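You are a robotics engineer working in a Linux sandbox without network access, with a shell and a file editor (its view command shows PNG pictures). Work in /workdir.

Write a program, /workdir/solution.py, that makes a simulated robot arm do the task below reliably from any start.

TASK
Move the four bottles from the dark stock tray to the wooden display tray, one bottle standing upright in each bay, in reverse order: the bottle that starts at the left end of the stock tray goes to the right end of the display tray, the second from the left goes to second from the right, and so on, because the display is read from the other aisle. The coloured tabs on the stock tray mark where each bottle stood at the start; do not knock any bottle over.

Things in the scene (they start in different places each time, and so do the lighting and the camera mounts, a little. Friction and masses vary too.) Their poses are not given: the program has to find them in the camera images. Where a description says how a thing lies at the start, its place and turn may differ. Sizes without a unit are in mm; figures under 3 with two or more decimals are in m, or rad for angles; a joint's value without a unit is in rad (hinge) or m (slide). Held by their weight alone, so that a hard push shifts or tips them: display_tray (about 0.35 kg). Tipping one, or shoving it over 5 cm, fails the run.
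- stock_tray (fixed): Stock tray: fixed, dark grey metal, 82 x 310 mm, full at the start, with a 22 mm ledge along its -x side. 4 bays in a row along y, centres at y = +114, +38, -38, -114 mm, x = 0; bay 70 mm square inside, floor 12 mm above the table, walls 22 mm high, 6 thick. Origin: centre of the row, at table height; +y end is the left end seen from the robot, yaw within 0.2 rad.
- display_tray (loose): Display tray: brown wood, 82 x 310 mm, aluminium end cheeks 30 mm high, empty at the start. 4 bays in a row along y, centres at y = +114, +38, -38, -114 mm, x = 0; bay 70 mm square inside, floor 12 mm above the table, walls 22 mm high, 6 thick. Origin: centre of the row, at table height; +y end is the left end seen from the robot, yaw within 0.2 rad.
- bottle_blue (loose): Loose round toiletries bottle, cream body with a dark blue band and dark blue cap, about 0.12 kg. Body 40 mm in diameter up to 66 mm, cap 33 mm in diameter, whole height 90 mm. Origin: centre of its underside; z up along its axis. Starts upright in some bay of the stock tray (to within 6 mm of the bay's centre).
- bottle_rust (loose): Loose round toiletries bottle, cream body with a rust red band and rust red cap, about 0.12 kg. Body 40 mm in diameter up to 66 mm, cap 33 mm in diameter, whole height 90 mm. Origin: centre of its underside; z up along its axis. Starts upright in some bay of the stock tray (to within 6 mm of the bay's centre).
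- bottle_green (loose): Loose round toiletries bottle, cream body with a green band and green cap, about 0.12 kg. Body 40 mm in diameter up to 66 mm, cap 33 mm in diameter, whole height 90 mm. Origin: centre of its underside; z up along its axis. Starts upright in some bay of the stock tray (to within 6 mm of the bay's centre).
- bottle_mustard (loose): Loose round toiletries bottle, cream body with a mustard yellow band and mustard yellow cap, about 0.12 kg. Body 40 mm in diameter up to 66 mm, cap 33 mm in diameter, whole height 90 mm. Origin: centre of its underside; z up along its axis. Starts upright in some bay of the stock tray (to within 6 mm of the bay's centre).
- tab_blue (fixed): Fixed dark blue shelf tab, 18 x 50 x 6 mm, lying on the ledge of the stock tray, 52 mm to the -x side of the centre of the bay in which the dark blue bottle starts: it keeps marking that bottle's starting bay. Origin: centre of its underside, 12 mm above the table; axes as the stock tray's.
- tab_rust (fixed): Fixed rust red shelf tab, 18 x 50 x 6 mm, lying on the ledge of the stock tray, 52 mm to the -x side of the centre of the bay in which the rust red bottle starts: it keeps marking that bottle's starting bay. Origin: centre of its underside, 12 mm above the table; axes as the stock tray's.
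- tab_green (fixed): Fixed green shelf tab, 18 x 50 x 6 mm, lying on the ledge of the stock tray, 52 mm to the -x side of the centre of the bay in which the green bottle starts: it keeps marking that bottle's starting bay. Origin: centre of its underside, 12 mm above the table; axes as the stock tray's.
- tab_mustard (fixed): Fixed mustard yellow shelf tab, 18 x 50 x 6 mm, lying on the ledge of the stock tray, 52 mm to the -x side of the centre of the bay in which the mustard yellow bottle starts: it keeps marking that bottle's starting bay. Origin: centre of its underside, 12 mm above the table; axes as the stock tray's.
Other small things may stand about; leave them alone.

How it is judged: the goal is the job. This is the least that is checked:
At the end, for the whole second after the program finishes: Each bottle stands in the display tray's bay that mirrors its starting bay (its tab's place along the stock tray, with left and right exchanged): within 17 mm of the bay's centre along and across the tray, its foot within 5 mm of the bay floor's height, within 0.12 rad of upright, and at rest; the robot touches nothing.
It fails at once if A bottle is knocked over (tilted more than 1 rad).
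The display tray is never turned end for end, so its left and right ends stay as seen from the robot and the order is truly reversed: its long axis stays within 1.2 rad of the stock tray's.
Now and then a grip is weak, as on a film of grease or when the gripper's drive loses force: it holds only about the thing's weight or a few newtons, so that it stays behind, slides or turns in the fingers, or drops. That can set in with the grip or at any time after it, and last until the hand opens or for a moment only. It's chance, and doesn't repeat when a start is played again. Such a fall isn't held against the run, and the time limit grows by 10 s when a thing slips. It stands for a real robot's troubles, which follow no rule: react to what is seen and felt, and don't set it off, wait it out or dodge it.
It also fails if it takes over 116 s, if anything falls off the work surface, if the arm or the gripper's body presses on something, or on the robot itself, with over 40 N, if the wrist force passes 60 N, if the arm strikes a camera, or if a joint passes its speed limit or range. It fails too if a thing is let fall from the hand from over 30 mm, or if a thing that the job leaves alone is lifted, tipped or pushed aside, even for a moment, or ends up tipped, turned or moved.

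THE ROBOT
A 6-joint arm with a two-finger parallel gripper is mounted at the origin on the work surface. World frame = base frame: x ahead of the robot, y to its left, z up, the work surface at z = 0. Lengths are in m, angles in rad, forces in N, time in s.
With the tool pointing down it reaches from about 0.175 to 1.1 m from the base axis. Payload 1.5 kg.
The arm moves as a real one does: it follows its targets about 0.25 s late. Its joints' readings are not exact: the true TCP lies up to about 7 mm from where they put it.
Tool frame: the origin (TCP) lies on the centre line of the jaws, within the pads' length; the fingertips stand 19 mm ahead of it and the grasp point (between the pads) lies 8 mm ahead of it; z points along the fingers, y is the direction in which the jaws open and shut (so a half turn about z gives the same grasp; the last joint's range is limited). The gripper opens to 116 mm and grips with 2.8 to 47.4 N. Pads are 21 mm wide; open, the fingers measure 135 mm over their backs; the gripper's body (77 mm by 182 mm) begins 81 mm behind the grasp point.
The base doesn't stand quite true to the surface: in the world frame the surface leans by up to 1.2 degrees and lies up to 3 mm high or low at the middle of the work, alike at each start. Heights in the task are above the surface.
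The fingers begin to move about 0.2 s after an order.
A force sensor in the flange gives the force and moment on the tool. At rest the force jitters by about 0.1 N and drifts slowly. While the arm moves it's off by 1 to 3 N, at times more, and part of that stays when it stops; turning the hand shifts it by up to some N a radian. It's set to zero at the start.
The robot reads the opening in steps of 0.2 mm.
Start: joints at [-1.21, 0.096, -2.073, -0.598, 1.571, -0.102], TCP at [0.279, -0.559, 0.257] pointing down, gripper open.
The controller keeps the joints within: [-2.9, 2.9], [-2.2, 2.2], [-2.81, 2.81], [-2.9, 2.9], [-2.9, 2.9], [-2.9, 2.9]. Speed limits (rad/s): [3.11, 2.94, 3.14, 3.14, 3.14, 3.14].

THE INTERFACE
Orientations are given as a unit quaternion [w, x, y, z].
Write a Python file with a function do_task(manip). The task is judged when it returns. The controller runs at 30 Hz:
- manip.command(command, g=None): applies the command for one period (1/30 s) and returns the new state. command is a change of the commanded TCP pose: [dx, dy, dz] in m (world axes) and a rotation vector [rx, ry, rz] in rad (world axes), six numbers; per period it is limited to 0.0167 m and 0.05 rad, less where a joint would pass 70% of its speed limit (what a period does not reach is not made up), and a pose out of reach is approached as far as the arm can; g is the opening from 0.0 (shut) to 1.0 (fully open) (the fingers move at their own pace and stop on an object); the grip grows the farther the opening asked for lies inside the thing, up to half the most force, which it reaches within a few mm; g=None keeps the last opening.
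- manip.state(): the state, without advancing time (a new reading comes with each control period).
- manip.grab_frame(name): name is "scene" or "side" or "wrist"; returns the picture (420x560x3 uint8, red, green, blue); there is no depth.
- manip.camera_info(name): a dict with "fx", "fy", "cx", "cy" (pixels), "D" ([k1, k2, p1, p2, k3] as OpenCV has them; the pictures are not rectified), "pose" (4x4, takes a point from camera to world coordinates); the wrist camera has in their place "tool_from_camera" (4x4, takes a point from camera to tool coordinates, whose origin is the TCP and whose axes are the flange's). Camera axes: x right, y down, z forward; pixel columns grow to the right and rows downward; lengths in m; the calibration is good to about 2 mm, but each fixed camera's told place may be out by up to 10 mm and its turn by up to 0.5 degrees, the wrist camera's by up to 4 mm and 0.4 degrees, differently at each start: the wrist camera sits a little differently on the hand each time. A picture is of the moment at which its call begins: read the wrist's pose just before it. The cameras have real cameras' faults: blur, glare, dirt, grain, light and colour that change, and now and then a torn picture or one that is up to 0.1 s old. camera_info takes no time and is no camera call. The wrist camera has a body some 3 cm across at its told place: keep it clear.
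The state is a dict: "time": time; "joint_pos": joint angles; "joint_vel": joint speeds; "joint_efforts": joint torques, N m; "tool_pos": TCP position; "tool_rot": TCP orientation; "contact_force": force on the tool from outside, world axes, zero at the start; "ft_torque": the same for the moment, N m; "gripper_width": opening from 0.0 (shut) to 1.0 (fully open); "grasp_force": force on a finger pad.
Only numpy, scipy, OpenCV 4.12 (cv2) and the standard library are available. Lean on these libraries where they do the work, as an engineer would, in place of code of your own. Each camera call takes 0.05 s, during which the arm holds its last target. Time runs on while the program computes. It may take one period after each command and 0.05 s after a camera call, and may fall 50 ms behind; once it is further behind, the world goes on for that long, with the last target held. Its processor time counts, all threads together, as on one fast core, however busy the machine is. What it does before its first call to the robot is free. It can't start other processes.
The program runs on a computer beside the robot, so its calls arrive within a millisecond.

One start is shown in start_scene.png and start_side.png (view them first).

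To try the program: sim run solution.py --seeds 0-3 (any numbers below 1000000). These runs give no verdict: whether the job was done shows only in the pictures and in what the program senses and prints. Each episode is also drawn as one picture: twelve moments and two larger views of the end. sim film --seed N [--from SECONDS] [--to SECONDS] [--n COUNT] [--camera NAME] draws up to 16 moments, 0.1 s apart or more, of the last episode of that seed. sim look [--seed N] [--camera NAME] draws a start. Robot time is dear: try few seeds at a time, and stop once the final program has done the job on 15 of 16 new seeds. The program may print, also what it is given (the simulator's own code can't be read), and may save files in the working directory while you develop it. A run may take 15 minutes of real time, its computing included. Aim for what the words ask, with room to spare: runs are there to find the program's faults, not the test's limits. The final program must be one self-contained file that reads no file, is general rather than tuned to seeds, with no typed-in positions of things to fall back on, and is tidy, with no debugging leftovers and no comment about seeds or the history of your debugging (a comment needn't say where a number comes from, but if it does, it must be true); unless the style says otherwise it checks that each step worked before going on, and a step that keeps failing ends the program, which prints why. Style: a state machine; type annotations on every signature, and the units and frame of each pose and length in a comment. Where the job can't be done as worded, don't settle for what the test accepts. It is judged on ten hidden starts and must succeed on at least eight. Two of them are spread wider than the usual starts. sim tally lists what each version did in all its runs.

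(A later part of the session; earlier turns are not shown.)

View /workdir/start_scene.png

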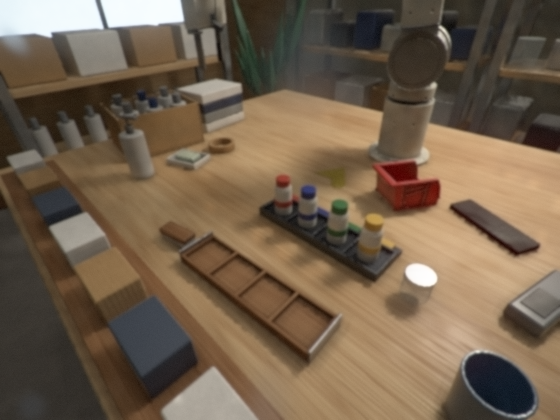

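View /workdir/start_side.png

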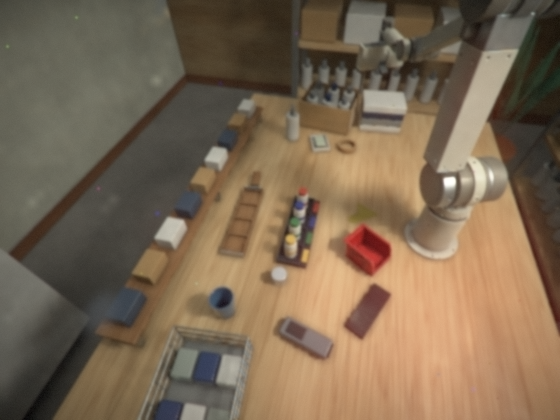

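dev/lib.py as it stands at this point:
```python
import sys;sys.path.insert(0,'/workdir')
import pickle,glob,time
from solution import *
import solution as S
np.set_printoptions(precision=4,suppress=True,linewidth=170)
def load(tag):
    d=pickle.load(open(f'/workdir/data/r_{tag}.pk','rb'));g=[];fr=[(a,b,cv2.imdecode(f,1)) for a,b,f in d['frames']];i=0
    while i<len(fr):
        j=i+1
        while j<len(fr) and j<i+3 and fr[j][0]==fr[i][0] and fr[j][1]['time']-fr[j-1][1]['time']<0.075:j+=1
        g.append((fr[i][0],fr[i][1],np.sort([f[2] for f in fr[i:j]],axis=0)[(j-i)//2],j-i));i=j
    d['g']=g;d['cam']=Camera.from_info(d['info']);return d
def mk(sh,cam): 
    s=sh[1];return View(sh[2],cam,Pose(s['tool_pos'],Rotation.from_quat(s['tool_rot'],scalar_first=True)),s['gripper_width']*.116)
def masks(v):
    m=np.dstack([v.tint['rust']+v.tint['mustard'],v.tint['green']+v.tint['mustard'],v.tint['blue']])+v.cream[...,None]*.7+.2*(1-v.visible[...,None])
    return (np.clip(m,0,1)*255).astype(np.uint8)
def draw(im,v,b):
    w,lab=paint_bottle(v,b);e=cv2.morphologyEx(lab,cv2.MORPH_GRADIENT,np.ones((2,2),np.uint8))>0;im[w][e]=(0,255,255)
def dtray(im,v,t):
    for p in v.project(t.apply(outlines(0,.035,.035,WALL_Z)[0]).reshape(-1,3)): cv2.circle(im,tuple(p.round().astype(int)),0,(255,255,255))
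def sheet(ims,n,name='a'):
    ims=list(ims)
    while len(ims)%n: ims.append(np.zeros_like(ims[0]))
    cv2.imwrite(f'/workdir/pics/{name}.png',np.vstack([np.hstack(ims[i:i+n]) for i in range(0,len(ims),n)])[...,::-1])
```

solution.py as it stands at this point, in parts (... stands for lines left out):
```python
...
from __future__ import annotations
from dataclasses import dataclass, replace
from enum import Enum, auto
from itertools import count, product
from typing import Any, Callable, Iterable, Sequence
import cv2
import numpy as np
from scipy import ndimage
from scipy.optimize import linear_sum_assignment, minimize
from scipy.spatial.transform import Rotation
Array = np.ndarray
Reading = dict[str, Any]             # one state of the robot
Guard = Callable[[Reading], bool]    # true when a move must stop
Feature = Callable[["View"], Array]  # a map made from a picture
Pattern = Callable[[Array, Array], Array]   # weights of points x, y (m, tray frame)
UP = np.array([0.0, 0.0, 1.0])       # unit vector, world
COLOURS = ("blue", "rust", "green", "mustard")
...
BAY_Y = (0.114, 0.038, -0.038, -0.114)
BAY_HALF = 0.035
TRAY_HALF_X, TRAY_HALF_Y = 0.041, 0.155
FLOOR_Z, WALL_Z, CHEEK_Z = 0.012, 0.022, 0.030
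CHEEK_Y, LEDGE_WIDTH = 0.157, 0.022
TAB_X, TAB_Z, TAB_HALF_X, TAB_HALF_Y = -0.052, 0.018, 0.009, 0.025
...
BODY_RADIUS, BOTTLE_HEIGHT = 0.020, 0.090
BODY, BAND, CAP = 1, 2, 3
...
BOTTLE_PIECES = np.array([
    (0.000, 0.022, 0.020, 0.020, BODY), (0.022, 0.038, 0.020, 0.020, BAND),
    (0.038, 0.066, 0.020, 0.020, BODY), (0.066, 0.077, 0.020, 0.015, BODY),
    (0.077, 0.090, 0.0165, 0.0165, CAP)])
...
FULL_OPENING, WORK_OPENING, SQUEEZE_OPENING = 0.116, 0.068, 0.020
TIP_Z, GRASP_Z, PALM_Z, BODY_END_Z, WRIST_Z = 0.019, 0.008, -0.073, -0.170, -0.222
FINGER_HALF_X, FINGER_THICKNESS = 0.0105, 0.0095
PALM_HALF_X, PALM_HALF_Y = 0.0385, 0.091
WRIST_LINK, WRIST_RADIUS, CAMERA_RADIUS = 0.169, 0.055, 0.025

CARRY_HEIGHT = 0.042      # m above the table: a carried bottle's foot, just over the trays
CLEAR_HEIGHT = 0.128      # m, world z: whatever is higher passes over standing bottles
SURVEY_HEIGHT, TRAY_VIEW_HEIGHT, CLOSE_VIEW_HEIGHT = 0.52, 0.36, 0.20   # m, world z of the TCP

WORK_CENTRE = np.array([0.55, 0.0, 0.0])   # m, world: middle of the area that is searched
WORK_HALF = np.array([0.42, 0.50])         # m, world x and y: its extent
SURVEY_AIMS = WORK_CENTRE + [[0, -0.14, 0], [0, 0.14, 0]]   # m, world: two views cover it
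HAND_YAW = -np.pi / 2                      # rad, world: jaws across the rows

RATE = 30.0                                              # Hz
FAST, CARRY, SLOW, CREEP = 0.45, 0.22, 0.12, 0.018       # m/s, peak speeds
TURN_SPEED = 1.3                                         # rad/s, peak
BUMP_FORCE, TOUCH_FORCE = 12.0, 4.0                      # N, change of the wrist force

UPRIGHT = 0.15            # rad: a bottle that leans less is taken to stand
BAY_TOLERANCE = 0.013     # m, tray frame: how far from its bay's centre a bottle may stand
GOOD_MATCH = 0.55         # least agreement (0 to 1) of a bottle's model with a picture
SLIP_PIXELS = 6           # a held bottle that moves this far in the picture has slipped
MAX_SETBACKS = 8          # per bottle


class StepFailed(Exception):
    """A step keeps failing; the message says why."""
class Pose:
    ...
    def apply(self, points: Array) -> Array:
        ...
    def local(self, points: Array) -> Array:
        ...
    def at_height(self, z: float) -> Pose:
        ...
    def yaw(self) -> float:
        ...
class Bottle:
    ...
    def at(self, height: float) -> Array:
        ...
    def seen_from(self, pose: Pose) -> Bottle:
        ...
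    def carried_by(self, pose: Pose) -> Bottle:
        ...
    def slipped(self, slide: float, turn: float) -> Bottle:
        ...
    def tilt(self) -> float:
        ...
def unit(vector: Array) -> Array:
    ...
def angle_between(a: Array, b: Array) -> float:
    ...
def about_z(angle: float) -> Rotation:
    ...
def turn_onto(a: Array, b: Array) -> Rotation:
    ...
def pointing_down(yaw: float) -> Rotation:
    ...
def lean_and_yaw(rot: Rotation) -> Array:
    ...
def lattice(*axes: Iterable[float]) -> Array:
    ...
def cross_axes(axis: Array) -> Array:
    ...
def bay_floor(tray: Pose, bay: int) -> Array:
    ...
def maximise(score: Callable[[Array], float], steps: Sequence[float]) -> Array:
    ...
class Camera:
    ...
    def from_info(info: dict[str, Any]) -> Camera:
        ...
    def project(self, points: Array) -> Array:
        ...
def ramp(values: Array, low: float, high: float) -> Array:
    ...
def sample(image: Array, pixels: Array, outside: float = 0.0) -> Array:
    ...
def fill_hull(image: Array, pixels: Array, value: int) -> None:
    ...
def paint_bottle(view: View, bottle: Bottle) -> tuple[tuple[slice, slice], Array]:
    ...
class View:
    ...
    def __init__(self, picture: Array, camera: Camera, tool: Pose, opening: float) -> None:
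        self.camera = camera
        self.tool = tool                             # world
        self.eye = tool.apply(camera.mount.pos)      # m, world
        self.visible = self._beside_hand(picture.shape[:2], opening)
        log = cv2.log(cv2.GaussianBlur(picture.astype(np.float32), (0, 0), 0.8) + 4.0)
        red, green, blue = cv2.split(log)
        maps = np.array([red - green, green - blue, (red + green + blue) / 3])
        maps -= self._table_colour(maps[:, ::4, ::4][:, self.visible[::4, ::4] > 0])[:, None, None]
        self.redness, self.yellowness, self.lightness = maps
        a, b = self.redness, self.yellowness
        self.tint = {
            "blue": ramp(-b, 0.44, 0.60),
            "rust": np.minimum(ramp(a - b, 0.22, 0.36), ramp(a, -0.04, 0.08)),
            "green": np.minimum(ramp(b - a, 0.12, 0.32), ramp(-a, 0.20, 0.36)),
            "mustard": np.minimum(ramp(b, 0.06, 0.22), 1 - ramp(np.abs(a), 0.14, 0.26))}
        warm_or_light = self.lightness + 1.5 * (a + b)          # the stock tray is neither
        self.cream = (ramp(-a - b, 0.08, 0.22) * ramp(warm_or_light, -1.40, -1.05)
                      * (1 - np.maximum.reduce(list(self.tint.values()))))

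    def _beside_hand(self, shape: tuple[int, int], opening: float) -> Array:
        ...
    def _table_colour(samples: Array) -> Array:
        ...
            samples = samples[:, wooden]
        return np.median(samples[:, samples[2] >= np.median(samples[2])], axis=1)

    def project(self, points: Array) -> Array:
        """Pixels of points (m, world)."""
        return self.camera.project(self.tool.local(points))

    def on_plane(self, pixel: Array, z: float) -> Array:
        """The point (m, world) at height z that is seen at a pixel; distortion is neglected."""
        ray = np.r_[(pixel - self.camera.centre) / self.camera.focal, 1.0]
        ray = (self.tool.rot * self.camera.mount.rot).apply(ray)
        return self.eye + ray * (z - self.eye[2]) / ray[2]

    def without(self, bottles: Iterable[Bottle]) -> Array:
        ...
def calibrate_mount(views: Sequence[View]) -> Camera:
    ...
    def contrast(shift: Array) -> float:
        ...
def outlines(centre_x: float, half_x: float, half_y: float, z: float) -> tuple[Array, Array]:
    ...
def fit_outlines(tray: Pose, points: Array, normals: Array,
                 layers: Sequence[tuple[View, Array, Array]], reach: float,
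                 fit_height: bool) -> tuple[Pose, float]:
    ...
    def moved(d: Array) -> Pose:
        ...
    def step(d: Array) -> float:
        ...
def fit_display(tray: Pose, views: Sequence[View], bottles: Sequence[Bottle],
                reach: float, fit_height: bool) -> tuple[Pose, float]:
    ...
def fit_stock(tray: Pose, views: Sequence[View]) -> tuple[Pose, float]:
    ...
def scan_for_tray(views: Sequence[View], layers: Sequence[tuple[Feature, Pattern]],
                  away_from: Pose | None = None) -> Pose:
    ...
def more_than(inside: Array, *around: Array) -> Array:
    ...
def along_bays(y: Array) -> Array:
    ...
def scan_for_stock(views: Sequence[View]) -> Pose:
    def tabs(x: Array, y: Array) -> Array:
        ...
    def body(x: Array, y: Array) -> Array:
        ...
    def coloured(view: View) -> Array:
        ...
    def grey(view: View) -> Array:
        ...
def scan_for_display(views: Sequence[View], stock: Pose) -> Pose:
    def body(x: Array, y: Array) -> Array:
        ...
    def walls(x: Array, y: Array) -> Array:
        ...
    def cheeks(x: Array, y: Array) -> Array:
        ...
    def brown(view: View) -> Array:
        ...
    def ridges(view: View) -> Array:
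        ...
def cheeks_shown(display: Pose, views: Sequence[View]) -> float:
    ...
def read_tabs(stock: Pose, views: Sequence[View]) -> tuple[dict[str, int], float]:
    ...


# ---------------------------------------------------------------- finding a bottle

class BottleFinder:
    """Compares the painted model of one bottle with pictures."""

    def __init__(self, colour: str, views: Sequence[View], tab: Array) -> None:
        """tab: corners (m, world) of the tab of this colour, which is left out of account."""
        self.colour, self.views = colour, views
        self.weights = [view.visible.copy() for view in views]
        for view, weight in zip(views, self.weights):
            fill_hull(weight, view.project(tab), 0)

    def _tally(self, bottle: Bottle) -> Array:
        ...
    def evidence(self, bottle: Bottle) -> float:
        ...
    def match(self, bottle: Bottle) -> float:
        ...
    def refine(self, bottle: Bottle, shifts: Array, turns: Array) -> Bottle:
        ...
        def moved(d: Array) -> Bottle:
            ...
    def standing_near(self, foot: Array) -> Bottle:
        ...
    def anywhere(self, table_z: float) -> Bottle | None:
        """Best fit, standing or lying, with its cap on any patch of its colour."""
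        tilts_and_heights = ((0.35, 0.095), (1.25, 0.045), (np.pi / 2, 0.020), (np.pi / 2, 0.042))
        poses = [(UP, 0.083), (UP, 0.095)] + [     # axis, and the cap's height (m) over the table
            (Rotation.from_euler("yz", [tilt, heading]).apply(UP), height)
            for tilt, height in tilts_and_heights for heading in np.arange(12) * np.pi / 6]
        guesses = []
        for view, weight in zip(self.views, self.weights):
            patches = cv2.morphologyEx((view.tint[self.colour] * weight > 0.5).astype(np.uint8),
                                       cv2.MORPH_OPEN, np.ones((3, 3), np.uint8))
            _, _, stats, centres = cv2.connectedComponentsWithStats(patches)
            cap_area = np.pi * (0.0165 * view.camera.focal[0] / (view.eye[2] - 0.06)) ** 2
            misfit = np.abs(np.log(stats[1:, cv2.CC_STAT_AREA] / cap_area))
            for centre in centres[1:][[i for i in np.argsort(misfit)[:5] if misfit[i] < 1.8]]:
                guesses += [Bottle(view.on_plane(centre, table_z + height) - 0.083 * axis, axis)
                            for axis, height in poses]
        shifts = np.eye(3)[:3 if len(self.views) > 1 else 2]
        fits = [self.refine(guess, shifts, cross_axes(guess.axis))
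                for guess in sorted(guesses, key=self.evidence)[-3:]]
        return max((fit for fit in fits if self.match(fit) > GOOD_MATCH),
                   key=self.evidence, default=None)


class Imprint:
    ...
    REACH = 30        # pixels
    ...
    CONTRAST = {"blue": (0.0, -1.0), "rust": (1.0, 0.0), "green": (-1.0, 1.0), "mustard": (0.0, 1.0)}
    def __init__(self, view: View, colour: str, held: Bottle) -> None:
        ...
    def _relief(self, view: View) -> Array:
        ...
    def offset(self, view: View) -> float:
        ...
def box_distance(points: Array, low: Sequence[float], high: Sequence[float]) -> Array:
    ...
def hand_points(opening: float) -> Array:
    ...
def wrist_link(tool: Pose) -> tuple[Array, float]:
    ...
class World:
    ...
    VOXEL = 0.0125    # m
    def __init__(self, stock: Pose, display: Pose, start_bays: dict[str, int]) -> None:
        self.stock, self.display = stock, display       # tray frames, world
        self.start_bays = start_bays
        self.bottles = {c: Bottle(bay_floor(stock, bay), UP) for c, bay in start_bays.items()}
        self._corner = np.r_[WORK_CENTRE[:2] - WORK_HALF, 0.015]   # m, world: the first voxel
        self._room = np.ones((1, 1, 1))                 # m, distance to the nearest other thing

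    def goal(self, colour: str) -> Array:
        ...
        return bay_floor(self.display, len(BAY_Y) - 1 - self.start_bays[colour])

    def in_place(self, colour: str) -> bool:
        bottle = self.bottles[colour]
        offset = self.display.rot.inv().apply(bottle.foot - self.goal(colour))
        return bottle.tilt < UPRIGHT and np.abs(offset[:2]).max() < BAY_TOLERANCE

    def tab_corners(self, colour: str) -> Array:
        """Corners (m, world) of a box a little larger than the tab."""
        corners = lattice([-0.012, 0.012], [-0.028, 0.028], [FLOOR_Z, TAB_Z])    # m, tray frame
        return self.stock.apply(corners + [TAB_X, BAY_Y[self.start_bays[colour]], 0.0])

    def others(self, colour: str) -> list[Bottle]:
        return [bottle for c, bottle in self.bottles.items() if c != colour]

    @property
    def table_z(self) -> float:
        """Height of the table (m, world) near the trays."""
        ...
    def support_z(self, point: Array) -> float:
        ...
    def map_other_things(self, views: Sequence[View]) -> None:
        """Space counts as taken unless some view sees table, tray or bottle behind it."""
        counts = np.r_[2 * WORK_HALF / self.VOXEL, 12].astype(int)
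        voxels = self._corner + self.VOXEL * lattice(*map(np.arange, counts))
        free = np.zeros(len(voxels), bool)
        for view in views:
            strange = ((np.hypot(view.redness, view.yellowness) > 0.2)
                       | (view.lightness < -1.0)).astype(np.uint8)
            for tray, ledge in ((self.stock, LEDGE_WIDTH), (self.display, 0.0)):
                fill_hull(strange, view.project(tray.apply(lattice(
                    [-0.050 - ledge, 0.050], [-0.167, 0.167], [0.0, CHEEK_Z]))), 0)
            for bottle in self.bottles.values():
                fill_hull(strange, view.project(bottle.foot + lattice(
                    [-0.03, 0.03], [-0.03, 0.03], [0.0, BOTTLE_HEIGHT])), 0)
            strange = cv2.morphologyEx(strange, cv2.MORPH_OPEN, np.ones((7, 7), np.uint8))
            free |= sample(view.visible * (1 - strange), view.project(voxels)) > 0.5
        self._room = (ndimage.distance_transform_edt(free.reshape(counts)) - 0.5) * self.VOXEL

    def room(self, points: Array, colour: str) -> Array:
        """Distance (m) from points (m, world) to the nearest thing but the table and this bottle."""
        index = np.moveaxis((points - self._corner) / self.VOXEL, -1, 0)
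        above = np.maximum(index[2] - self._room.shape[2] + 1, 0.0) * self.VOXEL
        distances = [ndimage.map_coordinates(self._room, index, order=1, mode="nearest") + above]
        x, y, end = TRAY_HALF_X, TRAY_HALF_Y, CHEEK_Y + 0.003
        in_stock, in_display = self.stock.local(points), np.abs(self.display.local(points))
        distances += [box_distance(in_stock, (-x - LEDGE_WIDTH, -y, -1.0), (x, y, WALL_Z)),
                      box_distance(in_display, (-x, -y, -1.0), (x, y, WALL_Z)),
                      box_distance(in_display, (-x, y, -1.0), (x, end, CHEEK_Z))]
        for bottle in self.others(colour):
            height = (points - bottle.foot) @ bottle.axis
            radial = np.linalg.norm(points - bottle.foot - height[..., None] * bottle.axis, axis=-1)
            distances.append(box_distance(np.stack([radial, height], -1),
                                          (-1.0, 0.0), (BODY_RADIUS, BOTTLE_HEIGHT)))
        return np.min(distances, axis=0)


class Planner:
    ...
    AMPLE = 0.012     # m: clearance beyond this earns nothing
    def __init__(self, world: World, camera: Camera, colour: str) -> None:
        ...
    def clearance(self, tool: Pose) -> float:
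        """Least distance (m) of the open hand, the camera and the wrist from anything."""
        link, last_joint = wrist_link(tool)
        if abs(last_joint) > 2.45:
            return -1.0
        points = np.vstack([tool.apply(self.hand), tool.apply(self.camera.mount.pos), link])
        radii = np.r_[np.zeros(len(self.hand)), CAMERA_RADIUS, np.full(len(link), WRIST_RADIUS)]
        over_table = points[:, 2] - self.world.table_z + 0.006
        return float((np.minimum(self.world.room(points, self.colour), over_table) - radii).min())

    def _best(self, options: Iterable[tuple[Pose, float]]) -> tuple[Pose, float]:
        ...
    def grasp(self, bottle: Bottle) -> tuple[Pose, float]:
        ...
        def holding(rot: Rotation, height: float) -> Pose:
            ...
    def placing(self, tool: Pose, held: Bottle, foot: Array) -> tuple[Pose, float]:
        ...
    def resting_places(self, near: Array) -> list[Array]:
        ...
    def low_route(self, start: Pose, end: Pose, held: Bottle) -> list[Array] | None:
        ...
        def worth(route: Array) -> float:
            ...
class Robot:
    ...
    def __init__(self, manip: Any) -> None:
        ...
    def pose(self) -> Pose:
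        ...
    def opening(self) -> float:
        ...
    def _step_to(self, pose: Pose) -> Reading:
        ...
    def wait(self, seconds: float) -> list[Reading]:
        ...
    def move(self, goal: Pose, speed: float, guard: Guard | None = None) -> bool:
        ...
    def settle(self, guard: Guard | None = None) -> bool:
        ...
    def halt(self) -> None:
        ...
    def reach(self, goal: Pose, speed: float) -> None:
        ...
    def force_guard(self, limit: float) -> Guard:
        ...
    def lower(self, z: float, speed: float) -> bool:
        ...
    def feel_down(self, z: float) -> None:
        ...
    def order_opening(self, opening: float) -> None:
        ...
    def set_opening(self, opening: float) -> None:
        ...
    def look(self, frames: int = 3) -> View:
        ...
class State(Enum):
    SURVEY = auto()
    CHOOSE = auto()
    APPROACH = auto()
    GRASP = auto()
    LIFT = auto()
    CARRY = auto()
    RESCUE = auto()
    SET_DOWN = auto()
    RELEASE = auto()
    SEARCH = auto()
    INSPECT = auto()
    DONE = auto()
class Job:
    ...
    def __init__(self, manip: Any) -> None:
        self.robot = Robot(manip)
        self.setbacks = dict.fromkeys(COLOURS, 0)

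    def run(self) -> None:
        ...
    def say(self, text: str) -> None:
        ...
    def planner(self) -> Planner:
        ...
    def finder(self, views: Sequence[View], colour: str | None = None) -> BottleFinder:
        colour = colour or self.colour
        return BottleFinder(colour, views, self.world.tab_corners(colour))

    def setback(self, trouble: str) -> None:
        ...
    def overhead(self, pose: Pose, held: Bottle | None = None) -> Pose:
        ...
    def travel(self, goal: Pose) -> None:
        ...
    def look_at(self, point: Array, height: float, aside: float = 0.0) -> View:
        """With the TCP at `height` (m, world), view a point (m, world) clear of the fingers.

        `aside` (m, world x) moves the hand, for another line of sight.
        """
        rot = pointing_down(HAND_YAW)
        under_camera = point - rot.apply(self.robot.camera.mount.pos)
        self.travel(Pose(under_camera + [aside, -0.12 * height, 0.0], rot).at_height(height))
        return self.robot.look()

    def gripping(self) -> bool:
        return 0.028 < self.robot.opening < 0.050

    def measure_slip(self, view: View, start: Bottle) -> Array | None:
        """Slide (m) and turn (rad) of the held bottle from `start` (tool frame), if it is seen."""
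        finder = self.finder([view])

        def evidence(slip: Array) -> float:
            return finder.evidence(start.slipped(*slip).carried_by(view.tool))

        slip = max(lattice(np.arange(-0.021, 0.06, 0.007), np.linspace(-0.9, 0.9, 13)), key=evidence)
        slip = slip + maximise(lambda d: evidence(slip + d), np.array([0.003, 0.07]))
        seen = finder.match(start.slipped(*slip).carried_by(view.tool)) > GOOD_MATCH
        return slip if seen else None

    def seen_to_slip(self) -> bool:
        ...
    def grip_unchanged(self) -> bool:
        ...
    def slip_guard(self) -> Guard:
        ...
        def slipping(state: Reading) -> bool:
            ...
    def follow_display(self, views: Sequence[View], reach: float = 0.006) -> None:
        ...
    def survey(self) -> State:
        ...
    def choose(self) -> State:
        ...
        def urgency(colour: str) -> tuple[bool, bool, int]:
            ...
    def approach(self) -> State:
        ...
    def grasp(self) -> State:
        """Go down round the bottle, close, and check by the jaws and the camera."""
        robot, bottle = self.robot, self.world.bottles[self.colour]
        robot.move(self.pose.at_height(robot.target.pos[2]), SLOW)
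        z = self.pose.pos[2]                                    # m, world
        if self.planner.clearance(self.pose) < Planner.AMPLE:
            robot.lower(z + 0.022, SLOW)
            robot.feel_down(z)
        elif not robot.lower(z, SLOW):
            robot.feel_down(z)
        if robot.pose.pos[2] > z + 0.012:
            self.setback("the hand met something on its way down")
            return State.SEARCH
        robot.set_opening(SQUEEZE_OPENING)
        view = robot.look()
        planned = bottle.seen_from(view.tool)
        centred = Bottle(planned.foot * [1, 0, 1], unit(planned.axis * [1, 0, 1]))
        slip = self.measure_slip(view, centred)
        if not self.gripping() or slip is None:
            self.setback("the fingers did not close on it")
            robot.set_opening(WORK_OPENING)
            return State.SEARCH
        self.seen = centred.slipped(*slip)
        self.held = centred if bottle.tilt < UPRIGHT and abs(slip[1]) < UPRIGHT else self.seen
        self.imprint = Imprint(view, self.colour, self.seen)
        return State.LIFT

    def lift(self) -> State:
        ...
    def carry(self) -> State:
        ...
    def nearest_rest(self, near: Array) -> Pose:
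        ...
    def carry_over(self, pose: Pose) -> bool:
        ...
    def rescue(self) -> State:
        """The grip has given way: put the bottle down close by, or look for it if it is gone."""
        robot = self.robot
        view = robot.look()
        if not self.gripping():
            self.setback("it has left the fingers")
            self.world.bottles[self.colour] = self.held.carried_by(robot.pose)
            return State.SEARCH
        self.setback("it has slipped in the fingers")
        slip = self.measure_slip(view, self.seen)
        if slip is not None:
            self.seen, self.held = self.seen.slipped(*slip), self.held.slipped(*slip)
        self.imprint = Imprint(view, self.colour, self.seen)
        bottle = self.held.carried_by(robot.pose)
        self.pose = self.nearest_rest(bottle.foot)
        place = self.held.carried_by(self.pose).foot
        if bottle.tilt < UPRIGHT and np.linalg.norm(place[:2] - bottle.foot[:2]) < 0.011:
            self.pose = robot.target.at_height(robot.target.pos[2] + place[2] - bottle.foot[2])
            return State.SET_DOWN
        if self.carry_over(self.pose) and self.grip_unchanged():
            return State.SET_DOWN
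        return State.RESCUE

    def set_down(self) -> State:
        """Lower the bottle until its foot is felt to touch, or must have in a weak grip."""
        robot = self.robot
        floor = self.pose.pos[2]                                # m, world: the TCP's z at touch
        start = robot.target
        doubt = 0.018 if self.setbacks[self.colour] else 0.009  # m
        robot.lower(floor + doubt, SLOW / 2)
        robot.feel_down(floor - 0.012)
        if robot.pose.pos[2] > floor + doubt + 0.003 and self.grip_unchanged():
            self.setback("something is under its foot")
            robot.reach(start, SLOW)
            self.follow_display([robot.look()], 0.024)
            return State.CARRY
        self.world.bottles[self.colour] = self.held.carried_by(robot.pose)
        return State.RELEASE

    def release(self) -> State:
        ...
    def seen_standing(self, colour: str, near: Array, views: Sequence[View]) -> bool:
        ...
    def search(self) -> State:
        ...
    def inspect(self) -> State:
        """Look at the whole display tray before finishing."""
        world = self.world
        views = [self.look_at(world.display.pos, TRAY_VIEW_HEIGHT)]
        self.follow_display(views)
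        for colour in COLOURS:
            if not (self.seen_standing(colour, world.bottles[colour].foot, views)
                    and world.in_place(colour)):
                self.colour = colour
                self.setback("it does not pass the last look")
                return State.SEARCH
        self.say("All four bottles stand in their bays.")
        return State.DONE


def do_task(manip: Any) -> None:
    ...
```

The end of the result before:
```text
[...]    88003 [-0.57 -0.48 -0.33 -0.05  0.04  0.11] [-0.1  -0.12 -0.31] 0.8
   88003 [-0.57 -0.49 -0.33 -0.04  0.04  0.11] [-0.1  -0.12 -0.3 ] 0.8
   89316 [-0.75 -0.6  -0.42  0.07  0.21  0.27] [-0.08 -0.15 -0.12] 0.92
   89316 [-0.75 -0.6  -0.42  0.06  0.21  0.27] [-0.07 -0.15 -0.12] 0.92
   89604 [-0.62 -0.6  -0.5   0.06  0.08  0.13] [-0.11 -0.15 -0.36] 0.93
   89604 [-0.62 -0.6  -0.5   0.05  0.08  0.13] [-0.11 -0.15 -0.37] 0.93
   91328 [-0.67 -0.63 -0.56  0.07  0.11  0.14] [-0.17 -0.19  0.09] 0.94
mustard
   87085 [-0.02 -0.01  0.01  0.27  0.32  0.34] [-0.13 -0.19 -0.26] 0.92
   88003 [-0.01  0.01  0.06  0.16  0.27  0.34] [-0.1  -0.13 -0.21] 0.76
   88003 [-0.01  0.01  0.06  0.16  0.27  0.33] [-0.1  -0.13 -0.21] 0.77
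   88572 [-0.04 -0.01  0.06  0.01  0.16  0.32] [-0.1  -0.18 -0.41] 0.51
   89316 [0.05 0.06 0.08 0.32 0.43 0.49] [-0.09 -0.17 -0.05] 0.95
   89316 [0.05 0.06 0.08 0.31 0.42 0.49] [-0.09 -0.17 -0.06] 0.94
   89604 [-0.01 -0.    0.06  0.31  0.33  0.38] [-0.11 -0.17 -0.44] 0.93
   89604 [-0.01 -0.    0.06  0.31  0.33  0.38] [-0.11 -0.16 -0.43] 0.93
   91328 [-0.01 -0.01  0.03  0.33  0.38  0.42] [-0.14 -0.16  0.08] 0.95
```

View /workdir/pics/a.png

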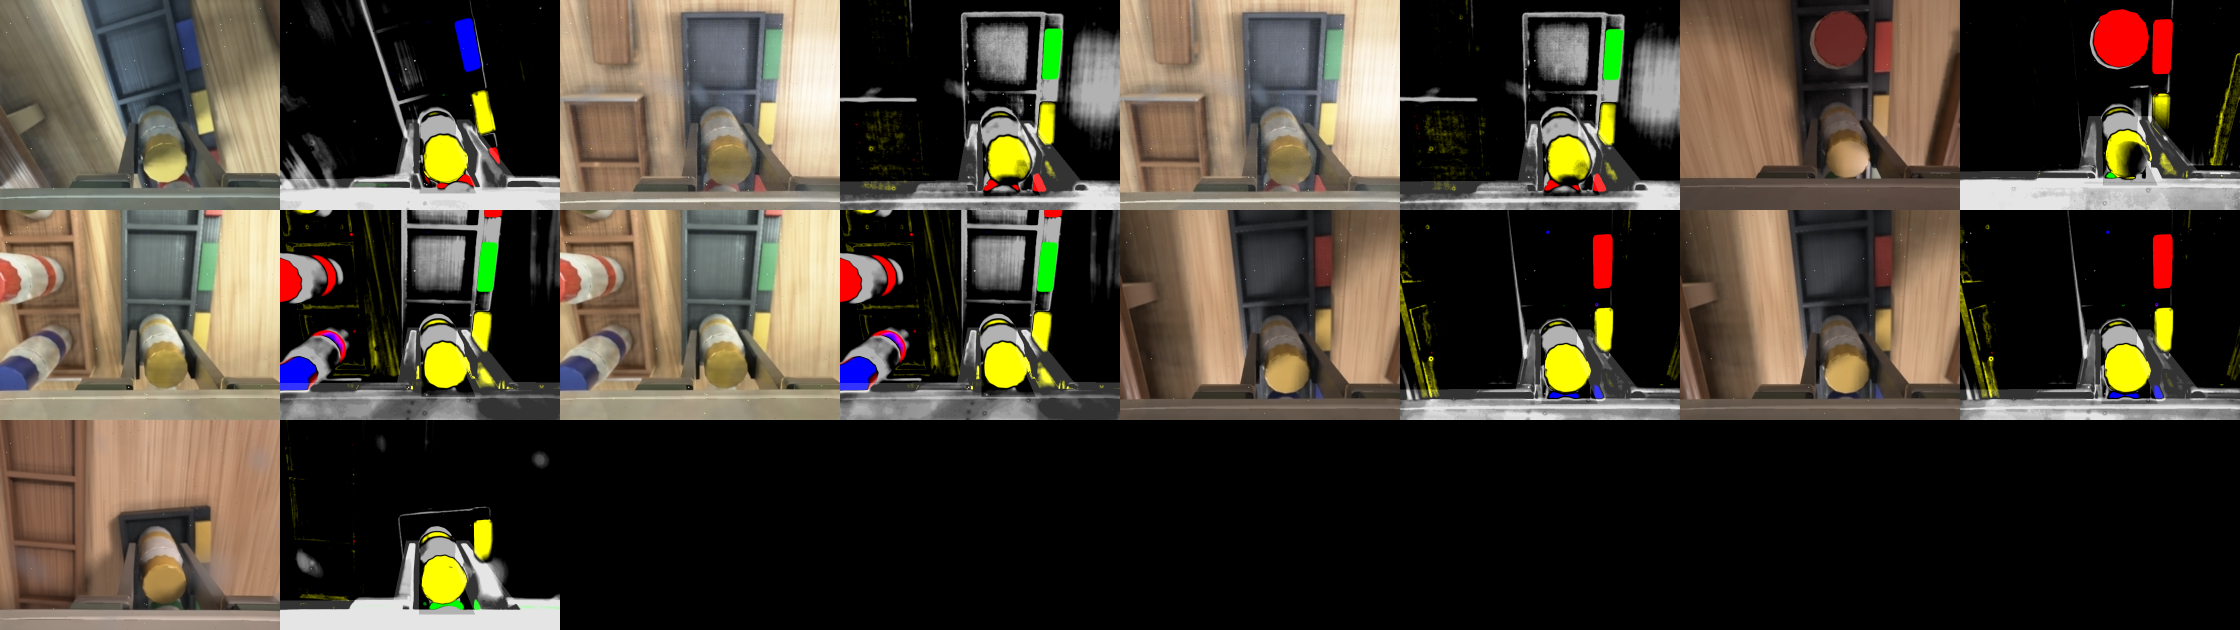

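```bash
cd /workdir; python3 - <<'E'
exec(open('dev/ed.py').read())
a=s.index('            "blue": ramp(-b, 0.44');b=s.index("        warm_or_light")
s=s[:a]+'''            "blue": np.minimum(ramp(0.6 * a - b, 0.27, 0.42), ramp(-a, 0.0, 0.10)),
            "rust": np.minimum(ramp(a - b, 0.22, 0.36), ramp(a, -0.04, 0.08)),
            "green": np.minimum(ramp(b - a, 0.08, 0.28), ramp(-a, 0.17, 0.31)),
            "mustard": np.minimum(ramp(b - 0.8 * a, -0.04, 0.18), ramp(a, -0.24, -0.12))}
'''+s[b:]
rep("GOOD_MATCH = 0.55 ","GOOD_MATCH = 0.5  ")
rep('''views: Sequence[View], tab: Array) -> None:
        """tab: corners (m, world) of the tab of this colour, which is left out of account."""''','''views: Sequence[View], decoys: Sequence[Array]) -> None:
        """decoys: outlines (m, world) of other things of this colour, left out of account."""''')
rep('''        for view, weight in zip(views, self.weights):
            fill_hull(weight, view.project(tab), 0)''','''        for (view, weight), outline in product(zip(views, self.weights), decoys):
            fill_hull(weight, view.project(outline), 0)''')
rep("(view.tint[self.colour] * weight > 0.5)","(view.tint[self.colour] * weight > 0.7)")
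rep('''        ray = np.r_[(pixel - self.camera.centre) / self.camera.focal, 1.0]
        ray = (self.tool.rot * self.camera.mount.rot).apply(ray)
        return self.eye + ray * (z - self.eye[2]) / ray[2]''','''        rays = np.insert((pixels - self.camera.centre) / self.camera.focal, 2, 1.0, axis=-1)
        rays = (self.tool.rot * self.camera.mount.rot).apply(rays)
        return self.eye + rays * (z - self.eye[2]) / rays[..., 2:]''')
rep('''pixel: Array, z: float) -> Array:
        """The point (m, world) at height z that is seen at a pixel; distortion is neglected."""''','''pixels: Array, z: float) -> Array:
        """The points (m, world) at height z that are seen at pixels; distortion is neglected."""''')
rep('''        self._corner =''','''        tab = lattice([-0.012, 0.012], [-0.028, 0.028], [FLOOR_Z, TAB_Z])       # m, tray frame
        # Outlines (m, world) of the things that share a bottle's colour.
        self.decoys = {c: [stock.apply(tab + [TAB_X, BAY_Y[bay], 0.0])]
                       for c, bay in start_bays.items()}
        self._corner =''')
a=s.index("    def tab_corners(");b=s.index("    def others(")
s=s[:a]+s[b:]
rep("self.world.tab_corners(colour)","self.world.decoys[colour]")
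rep('''            free |= sample(view.visible * (1 - strange), view.project(voxels)) > 0.5
''','''            free |= sample(view.visible * (1 - strange), view.project(voxels)) > 0.5
            self._note_decoys(view, strange * view.visible)
''')
rep('''    def room(self''','''    def _note_decoys(self, view: View, strange: Array) -> None:
        for colour in COLOURS:
            patches = (view.tint[colour] * strange > 0.9).astype(np.uint8)
            for contour in cv2.findContours(patches, cv2.RETR_EXTERNAL, cv2.CHAIN_APPROX_SIMPLE)[0]:
                outline = view.on_plane(cv2.convexHull(contour)[:, 0], self.table_z)
                if cv2.contourArea(contour) > 100 and np.ptp(outline, axis=0).max() < 0.2:
                    self.decoys[colour].append(outline)

    def room(self''')
rep('''        if not self.gripping() or slip is None:''','''        if not self.gripping():''')
rep('''        slip = self.measure_slip(view, centred)
''','')
rep('''        self.seen = centred.slipped(*slip)
''','''        slip = self.measure_slip(view, centred)
        self.seen = centred.slipped(*slip)
''')
rep('''-> Array | None:
        """Slide (m) and turn (rad) of the held bottle from `start` (tool frame), if it is seen."""''','''-> Array:
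        """Slide (m) and turn (rad) of the held bottle from `start` (tool frame); zero if unseen."""''')
rep('''        seen = finder.match(start.slipped(*slip).carried_by(view.tool)) > GOOD_MATCH
        return slip if seen else None''','''        seen = finder.match(start.slipped(*slip).carried_by(view.tool)) > 0.8 * GOOD_MATCH
        return slip if seen else np.zeros(2)''')
rep('''        if slip is not None:
            self.seen, self.held =''','''        self.seen, self.held =''')
rep('''        under_camera = point - rot.apply(self.robot.camera.mount.pos)
        self.travel(Pose(under_camera + [aside, -0.12 * height, 0.0], rot).at_height(height))
''','''        tcp = point - rot.apply(self.robot.camera.mount.pos) + [aside, -0.12 * height, 0.0]
        tcp[0] = max(tcp[0], BASE_KEEP_OUT + PALM_HALF_Y)       # m, world
        self.travel(Pose(tcp, rot).at_height(height))
''')
rep('''HAND_YAW =''','''BASE_KEEP_OUT = 0.21                       # m, world: the hand stays this far from the base axis
HAND_YAW =''')
rep('''        if abs(last_joint) > 2.45:
            return -1.0
        points = np.vstack([tool.apply(self.hand), tool.apply(self.camera.mount.pos), link])
''','''        hand = tool.apply(self.hand)
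        if abs(last_joint) > 2.45 or np.linalg.norm(hand[:, :2], axis=1).min() < BASE_KEEP_OUT:
            return -1.0
        points = np.vstack([hand, tool.apply(self.camera.mount.pos), link])
''')
rep('''        doubt = 0.018 if self.setbacks[self.colour] else 0.009  # m
        robot.lower(floor + doubt, SLOW / 2)
        robot.feel_down(floor - 0.012)
        if robot.pose.pos[2] > floor + doubt + 0.003''','''        robot.lower(floor + HEIGHT_DOUBT, SLOW / 2)
        robot.feel_down(floor - HEIGHT_DOUBT)
        if robot.pose.pos[2] > floor + HEIGHT_DOUBT + 0.002''')
rep("CLEAR_HEIGHT = 0.128","HEIGHT_DOUBT = 0.013      # m: how far a floor may lie above or below where it is expected\nCLEAR_HEIGHT = 0.128")
rep('''        for colour in COLOURS:
            if not (self.seen_standing(colour, world.bottles[colour].foot, views)
                    and world.in_place(colour)):
                self.colour = colour
''','''        for colour in sorted(set(COLOURS) - self.checked):
            self.checked.add(colour)
            if not (self.seen_standing(colour, world.bottles[colour].foot, views)
                    and world.in_place(colour)):
                self.colour = colour
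''')
rep('''"""Look at the whole display tray before finishing."""''','''"""Look at the whole display tray; a doubtful bottle gets the search's closer look."""''')
rep('''        self.setbacks = dict.fromkeys(COLOURS, 0)
''','''        self.setbacks = dict.fromkeys(COLOURS, 0)
        self.checked: set[str] = set()      # bottles inspected since the hand last went down
''')
rep('''        robot.move(self.pose.at_height(robot.target.pos[2]), SLOW)
''','''        self.checked.clear()
        robot.move(self.pose.at_height(robot.target.pos[2]), SLOW)
''')
rep('''        self.say("All four bottles stand''','''        if not all(map(world.in_place, COLOURS)):
            return State.CHOOSE
        self.say("All four bottles stand''')
save()
E
cat > dev/t8.py <<'E'
from lib import *
ims=[]
for tag in sys.argv[1:]:
    d=load(tag);g=d['g'][:4];cam=calibrate_mount([mk(x,d['cam']) for x in g]);V=[mk(x,cam) for x in g]
    st=scan_for_stock(V[:2]);di=scan_for_display(V[:2],st)
    s2,q=fit_stock(st,V);d2,q2=fit_display(di,V,[],.012,True);bays,q3=read_tabs(s2,V);print(tag,s2.pos,d2.pos,(s2.pos-st.pos),d2.pos-di.pos,np.array([q,q2,q3,cheeks_shown(d2,V)]))
    W=World(s2,d2,bays);W.map_other_things(V);print({c:len(v) for c,v in W.decoys.items()})
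    h=((W._room<0)*np.arange(1,W._room.shape[2]+1)).max(2);h=cv2.resize((h*20).astype(np.uint8)[::-1].T.copy(),(560,420),interpolation=0);h=np.dstack([h]*3)
    for t in(s2,d2):
        for b in range(4):
            p=(bay_floor(t,b)-W._corner)/W.VOXEL+.5;cv2.circle(h,(int(560-p[0]/67*560),int(p[1]/80*420)),8,(255,0,0),2)
    ims+=[g[0][2],masks(V[0]),g[1][2],masks(V[1]),h]
sheet([cv2.resize(i,None,fx=.7,fy=.7,interpolation=cv2.INTER_AREA) for i in ims],5)
E
python3 dev/t8.py 87085 91328 88003 88572 89553
```

View /workdir/pics/a.png

```text
87085 [ 0.6813  0.026  -0.003 ] [ 0.4928 -0.0079 -0.0031] [-0.0007 -0.002  -0.003 ] [-0.0002 -0.0029 -0.0031] [0.7385 0.7767 1.     1.    ]
{'blue': 1, 'rust': 5, 'green': 1, 'mustard': 4}
91328 [ 0.5573  0.0963 -0.0013] [ 0.6967 -0.0167 -0.0043] [ 0.0013  0.0023 -0.0013] [-0.0003  0.0003 -0.0043] [0.579  0.6893 1.     1.    ]
{'blue': 1, 'rust': 4, 'green': 1, 'mustard': 4}
88003 [ 0.4991 -0.1005 -0.0011] [ 0.6339 -0.0238 -0.0014] [ 0.0001  0.0005 -0.0011] [-0.0001 -0.0008 -0.0014] [0.6305 0.6825 1.     0.7256]
{'blue': 1, 'rust': 5, 'green': 1, 'mustard': 3}
88572 [ 0.6067  0.0255 -0.0042] [ 0.4534  0.17   -0.0035] [-0.0003  0.0005 -0.0042] [-0.0006 -0.002  -0.0035] [0.6721 0.6838 1.     1.    ]
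{'blue': 1, 'rust': 5, 'green': 1, 'mustard': 4}
89553 [ 0.5508  0.018  -0.0034] [ 0.6869  0.1382 -0.0033] [ 0.0008 -0.001  -0.0034] [-0.0011 -0.0008 -0.0033] [0.5625 0.4479 1.     1.    ]
{'blue': 1, 'rust': 4, 'green': 1, 'mustard': 4}
```

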